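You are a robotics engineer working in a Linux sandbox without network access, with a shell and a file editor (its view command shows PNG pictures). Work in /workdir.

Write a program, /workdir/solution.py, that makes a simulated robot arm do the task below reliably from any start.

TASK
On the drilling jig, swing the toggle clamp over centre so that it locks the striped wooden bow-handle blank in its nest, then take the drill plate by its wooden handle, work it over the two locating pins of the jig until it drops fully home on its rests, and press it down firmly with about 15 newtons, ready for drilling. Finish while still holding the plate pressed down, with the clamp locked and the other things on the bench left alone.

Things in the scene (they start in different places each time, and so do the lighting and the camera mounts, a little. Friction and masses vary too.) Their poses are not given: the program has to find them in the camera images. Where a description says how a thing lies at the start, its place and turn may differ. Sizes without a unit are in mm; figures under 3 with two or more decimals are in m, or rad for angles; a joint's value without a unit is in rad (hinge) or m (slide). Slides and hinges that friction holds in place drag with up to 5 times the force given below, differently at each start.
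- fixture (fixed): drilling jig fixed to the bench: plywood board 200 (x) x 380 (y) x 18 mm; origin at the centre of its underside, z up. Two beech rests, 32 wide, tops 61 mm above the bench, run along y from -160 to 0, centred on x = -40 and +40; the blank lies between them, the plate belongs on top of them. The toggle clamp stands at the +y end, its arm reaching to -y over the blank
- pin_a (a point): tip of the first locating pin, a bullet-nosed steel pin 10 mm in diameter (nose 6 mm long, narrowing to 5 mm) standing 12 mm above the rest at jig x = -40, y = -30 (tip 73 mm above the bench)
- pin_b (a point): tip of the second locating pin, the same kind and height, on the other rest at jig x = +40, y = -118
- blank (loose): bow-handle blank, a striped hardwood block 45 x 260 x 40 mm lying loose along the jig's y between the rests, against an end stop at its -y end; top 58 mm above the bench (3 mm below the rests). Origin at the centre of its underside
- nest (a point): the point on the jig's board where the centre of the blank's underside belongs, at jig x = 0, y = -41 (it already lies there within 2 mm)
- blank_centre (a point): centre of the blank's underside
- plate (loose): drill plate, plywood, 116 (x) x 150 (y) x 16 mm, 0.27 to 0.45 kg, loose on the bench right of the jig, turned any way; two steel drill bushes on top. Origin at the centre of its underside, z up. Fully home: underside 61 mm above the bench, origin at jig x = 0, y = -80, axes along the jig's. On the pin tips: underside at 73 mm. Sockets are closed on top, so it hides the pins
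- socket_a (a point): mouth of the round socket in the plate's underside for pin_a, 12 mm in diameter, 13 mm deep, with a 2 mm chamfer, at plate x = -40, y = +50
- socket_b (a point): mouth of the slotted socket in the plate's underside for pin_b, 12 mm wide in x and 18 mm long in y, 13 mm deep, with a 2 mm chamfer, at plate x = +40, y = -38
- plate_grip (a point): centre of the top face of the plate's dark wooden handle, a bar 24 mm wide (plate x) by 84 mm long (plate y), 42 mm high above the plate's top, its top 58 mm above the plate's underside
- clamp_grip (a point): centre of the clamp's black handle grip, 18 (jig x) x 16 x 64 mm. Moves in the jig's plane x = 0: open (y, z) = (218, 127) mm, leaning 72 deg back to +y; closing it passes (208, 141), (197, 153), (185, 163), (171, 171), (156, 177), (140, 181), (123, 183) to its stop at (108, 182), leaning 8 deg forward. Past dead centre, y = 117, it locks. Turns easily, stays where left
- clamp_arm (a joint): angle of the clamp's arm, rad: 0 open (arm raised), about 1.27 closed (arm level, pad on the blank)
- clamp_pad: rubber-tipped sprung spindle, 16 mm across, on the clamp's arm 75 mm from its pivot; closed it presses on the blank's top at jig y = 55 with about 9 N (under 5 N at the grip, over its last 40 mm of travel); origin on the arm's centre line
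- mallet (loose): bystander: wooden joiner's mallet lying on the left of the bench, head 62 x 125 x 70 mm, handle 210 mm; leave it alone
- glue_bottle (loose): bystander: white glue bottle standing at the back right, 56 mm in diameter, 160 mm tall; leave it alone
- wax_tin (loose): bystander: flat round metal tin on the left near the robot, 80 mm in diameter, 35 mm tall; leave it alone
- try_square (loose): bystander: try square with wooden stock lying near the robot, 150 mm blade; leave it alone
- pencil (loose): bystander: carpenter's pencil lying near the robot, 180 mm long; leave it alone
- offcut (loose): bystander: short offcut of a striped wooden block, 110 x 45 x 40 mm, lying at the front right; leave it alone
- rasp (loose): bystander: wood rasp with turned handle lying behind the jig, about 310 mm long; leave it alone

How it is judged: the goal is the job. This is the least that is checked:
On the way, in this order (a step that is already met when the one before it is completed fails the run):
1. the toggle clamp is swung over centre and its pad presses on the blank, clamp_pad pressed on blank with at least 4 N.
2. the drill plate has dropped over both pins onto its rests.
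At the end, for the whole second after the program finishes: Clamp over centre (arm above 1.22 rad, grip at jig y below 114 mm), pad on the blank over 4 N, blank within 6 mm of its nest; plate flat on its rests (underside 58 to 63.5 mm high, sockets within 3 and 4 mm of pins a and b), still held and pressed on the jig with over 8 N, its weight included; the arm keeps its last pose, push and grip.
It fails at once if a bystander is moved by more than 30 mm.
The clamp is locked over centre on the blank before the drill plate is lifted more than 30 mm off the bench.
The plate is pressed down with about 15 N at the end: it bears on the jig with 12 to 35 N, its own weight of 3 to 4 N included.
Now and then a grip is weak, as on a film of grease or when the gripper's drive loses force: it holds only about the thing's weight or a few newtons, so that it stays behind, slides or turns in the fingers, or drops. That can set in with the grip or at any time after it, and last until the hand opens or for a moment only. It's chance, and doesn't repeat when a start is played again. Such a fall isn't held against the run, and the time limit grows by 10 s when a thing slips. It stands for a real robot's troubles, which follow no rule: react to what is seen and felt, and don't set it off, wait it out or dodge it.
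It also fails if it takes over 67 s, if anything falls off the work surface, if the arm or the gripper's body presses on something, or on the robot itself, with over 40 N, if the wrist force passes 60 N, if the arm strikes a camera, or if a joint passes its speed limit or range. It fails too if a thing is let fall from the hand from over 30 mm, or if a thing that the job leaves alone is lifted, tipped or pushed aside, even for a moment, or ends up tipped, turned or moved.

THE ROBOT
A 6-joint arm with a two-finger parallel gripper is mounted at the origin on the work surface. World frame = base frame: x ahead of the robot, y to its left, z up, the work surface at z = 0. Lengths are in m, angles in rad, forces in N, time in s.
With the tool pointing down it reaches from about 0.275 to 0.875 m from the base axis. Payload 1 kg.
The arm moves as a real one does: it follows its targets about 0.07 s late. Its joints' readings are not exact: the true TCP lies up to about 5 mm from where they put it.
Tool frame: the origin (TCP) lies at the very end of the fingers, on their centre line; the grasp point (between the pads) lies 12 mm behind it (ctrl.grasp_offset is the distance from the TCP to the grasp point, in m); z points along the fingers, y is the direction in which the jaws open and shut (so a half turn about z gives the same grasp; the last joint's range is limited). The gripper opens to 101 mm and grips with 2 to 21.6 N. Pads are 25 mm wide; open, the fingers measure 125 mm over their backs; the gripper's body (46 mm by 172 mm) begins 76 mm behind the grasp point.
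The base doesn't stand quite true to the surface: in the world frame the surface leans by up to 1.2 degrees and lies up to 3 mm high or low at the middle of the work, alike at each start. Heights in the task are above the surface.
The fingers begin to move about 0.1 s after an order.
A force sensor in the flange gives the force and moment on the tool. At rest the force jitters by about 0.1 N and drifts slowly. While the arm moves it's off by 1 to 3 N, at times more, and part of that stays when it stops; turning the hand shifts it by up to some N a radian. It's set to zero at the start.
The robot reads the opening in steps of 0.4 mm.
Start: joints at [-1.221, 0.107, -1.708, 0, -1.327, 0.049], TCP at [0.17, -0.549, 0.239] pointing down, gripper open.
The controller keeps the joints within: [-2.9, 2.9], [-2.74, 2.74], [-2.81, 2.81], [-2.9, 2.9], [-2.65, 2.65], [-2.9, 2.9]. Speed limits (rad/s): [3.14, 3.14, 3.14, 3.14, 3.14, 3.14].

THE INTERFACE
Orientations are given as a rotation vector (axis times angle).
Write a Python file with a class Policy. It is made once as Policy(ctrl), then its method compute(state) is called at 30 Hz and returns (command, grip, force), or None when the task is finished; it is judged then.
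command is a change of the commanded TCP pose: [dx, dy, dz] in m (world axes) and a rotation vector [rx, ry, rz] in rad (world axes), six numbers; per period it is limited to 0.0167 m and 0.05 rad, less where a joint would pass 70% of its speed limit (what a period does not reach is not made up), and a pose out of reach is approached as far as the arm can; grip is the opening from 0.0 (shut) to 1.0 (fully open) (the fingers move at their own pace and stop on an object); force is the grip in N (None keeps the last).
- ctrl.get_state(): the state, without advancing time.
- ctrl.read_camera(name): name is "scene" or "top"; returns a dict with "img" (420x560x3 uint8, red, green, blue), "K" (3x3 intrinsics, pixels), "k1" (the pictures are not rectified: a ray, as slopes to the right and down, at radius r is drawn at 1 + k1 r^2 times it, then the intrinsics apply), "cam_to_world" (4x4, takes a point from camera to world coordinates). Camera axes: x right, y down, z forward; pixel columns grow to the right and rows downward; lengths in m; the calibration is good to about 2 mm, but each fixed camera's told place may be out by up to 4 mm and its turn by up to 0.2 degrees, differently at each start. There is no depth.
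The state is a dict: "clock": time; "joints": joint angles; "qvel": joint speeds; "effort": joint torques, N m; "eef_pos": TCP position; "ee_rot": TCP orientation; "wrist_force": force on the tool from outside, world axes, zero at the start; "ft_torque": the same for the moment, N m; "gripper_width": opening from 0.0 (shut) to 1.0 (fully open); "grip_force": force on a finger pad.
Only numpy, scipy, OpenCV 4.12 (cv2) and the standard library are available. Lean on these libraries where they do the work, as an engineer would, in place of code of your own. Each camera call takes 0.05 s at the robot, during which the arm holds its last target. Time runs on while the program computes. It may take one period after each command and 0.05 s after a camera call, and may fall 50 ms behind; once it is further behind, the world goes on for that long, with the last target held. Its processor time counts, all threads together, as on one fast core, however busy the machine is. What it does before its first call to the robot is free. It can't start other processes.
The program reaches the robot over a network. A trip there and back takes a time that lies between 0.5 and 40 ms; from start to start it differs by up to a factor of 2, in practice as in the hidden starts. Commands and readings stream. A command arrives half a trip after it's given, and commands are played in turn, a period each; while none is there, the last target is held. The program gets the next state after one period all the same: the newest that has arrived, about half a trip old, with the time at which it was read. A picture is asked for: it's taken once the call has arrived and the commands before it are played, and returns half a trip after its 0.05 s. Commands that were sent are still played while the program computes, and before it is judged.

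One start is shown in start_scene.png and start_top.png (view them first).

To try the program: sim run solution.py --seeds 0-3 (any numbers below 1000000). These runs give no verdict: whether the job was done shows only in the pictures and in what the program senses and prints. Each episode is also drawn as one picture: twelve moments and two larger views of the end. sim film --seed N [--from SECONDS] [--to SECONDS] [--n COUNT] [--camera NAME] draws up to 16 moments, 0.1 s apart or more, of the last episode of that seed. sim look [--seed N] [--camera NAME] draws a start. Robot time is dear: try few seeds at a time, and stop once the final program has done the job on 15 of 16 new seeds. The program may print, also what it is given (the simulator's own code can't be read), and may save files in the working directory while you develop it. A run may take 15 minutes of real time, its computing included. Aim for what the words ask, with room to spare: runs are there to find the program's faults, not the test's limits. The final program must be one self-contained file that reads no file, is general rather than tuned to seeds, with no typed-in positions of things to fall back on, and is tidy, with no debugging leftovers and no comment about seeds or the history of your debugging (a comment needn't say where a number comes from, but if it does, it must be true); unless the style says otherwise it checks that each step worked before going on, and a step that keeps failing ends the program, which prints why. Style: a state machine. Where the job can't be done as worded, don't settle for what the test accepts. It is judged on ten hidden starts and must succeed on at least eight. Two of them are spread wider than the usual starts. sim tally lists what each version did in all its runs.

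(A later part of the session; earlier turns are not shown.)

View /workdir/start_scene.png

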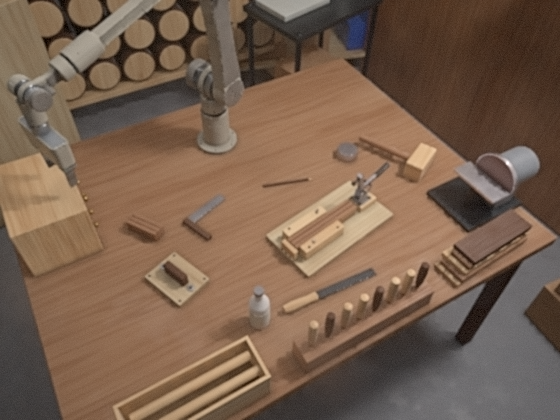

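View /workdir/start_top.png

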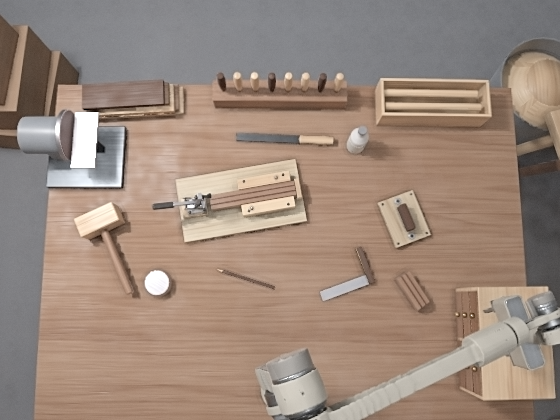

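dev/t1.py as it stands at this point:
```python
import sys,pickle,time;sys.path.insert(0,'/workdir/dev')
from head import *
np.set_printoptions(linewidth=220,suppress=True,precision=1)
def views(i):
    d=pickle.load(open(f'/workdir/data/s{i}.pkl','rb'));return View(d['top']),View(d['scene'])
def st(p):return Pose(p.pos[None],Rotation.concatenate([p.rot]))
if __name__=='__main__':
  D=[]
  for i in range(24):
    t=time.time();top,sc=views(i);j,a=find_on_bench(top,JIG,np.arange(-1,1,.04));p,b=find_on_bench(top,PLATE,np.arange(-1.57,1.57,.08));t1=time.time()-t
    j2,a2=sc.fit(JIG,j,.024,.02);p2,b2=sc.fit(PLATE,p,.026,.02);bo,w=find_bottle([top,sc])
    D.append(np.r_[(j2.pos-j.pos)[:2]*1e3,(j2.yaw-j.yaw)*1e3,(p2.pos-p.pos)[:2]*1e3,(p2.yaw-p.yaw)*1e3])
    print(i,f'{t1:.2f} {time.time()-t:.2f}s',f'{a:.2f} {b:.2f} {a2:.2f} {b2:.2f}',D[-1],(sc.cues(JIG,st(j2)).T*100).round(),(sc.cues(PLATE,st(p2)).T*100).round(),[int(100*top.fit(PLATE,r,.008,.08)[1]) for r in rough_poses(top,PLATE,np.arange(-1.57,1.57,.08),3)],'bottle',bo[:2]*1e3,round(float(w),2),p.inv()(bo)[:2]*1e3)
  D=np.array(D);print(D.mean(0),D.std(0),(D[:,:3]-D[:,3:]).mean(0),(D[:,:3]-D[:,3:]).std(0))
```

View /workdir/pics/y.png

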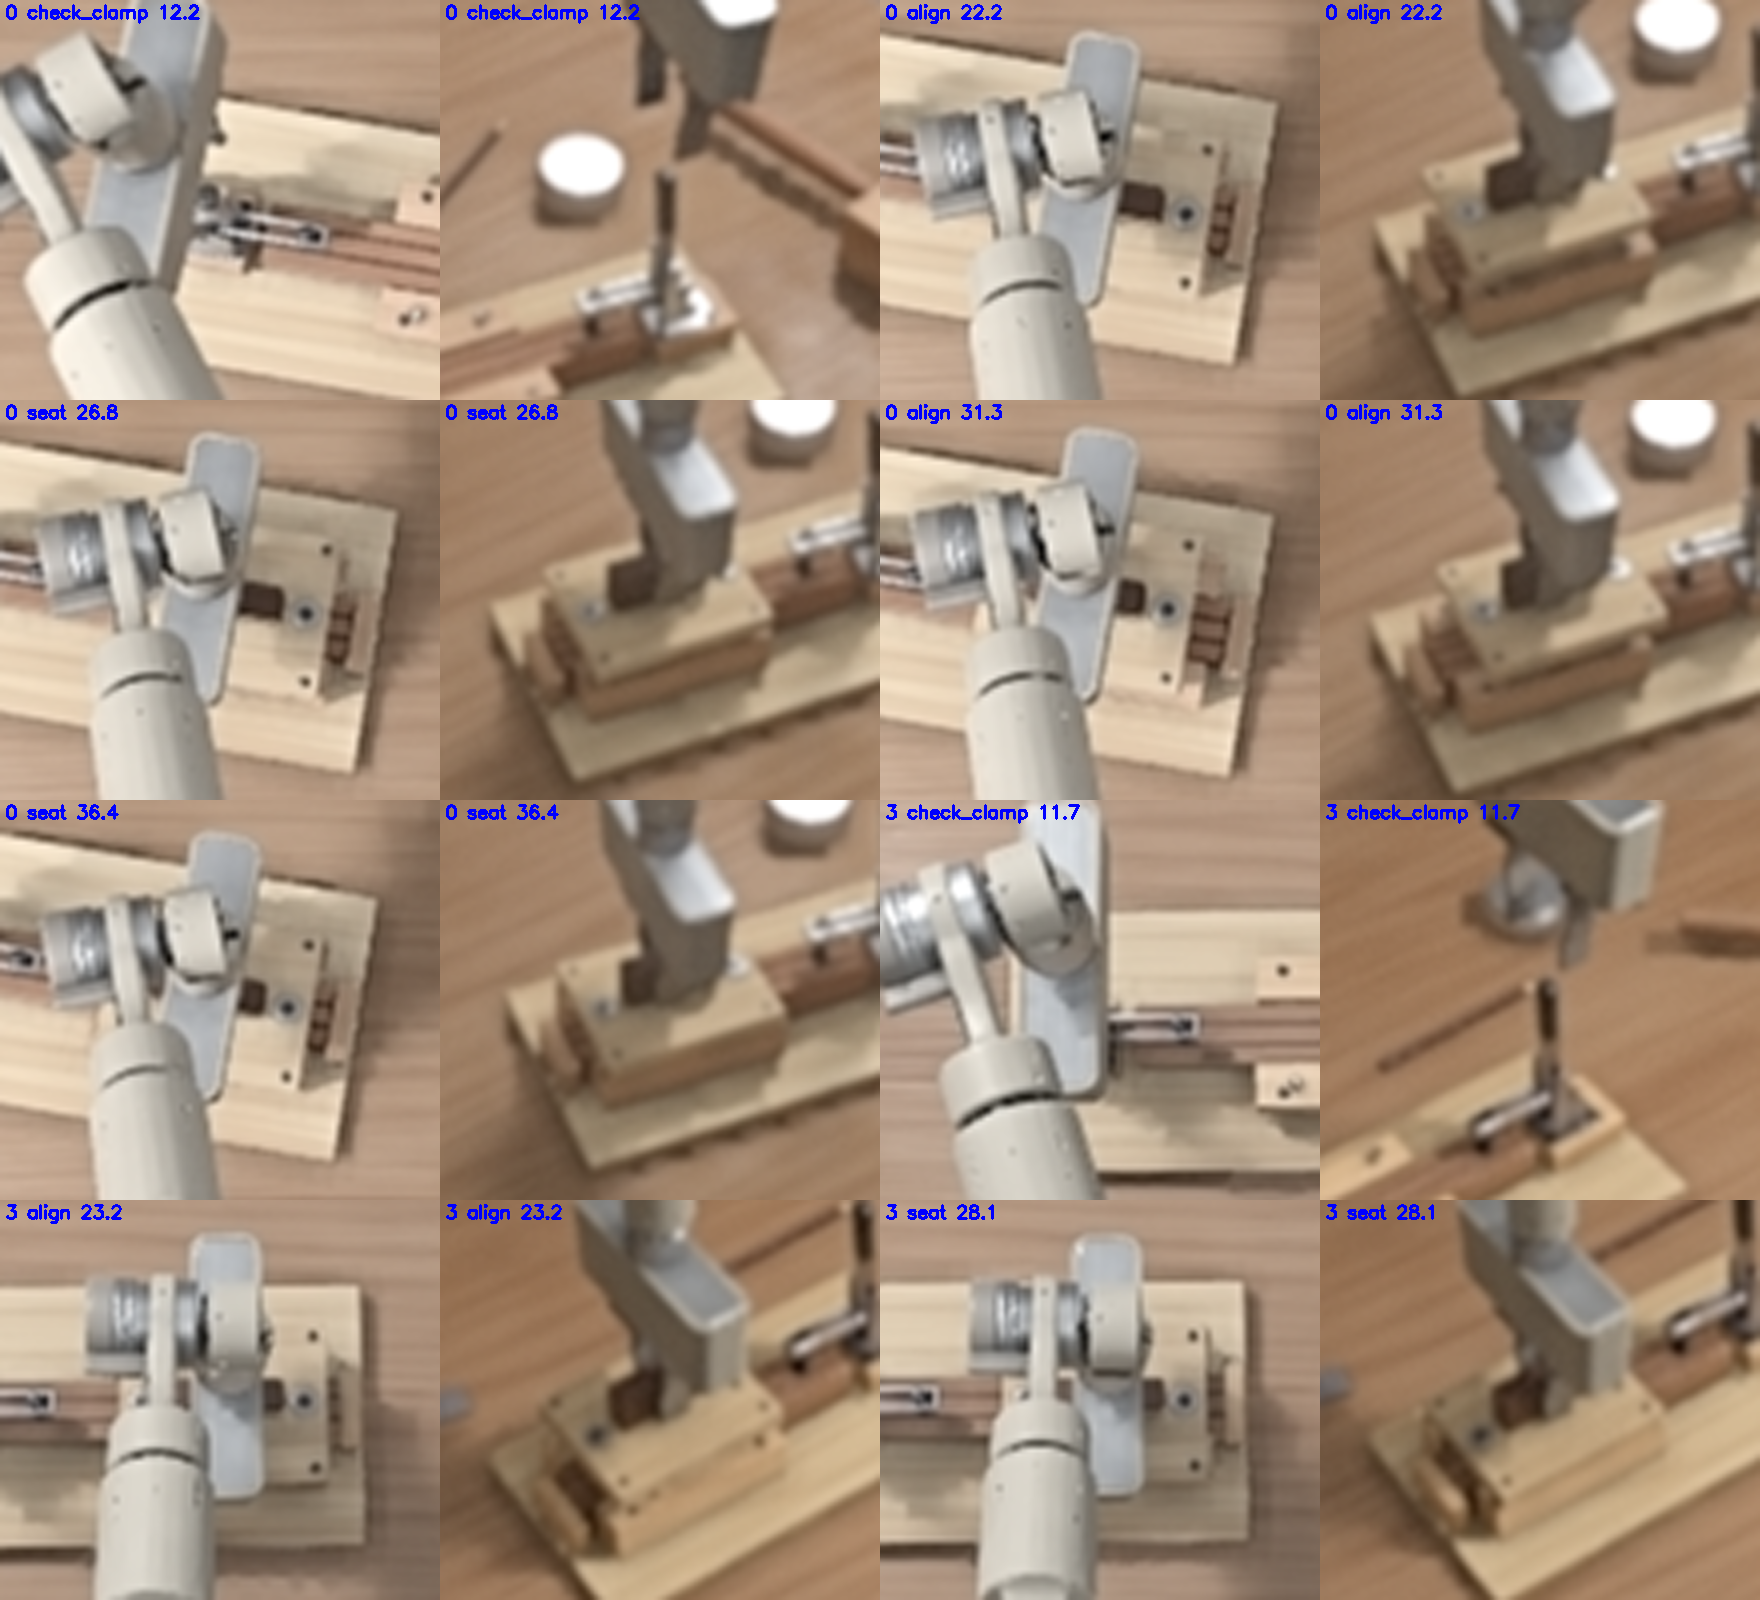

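```bash
cd /workdir; cat > dev/t3.py <<'E'
from t1 import *
zs=np.arange(.012,.026,.001);ys=np.arange(.054,.063,.001);A={0:0,1:0}
for i in range(24):
    V=views(i);p,b=find_on_bench(V[0],PLATE,np.arange(-1.57,1.57,.08));p2,_=V[1].fit(PLATE,p,.026,.02)
    for k,q in enumerate((p,p2)):
        P=np.array([[[0,s*y,z] for s in(-1,1)] for y in ys for z in zs]).reshape(-1,3)
        A[k]=A[k]+soft(V[k].sample(V[k].spots,q(P)),.02).reshape(len(ys),len(zs),2).mean(-1)/24
for k in A:print(zs*1e3);print((A[k]*100).round())
E
cd dev; python3 t3.py
```

```text
[12. 13. 14. 15. 16. 17. 18. 19. 20. 21. 22. 23. 24. 25.]
[[58. 60. 61. 64. 66. 68. 69. 71. 72. 72. 72. 72. 71. 71.]
 [69. 72. 75. 77. 79. 80. 81. 82. 83. 83. 83. 82. 82. 81.]
 [80. 82. 83. 85. 86. 87. 87. 88. 88. 88. 88. 88. 87. 87.]
 [86. 87. 88. 89. 89. 90. 90. 90. 91. 91. 90. 90. 90. 89.]
 [88. 89. 90. 90. 91. 91. 91. 91. 91. 91. 91. 91. 91. 90.]
 [88. 88. 89. 90. 90. 91. 91. 91. 91. 91. 90. 90. 90. 89.]
 [84. 86. 87. 87. 88. 88. 89. 89. 89. 88. 88. 87. 87. 86.]
 [77. 79. 80. 81. 82. 83. 84. 84. 84. 83. 83. 81. 80. 79.]
 [66. 68. 69. 71. 72. 72. 73. 73. 73. 73. 72. 70. 69. 66.]]
[12. 13. 14. 15. 16. 17. 18. 19. 20. 21. 22. 23. 24. 25.]
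[[30. 35. 39. 42. 46. 49. 52. 54. 54. 53. 50. 47. 43. 38.]
 [37. 42. 47. 52. 56. 60. 62. 64. 64. 63. 60. 57. 52. 46.]
 [41. 48. 54. 59. 64. 67. 69. 70. 70. 69. 67. 64. 60. 54.]
 [43. 51. 58. 64. 68. 71. 72. 73. 73. 73. 71. 69. 65. 60.]
 [41. 51. 59. 64. 69. 72. 73. 74. 75. 74. 73. 70. 67. 62.]
 [37. 47. 56. 62. 67. 70. 72. 73. 73. 73. 71. 69. 65. 61.]
 [31. 40. 48. 55. 61. 65. 68. 69. 70. 69. 67. 64. 61. 56.]
 [26. 32. 39. 46. 51. 56. 60. 62. 62. 61. 60. 57. 53. 48.]
 [22. 26. 31. 35. 40. 44. 47. 49. 50. 50. 48. 45. 42. 37.]]
```

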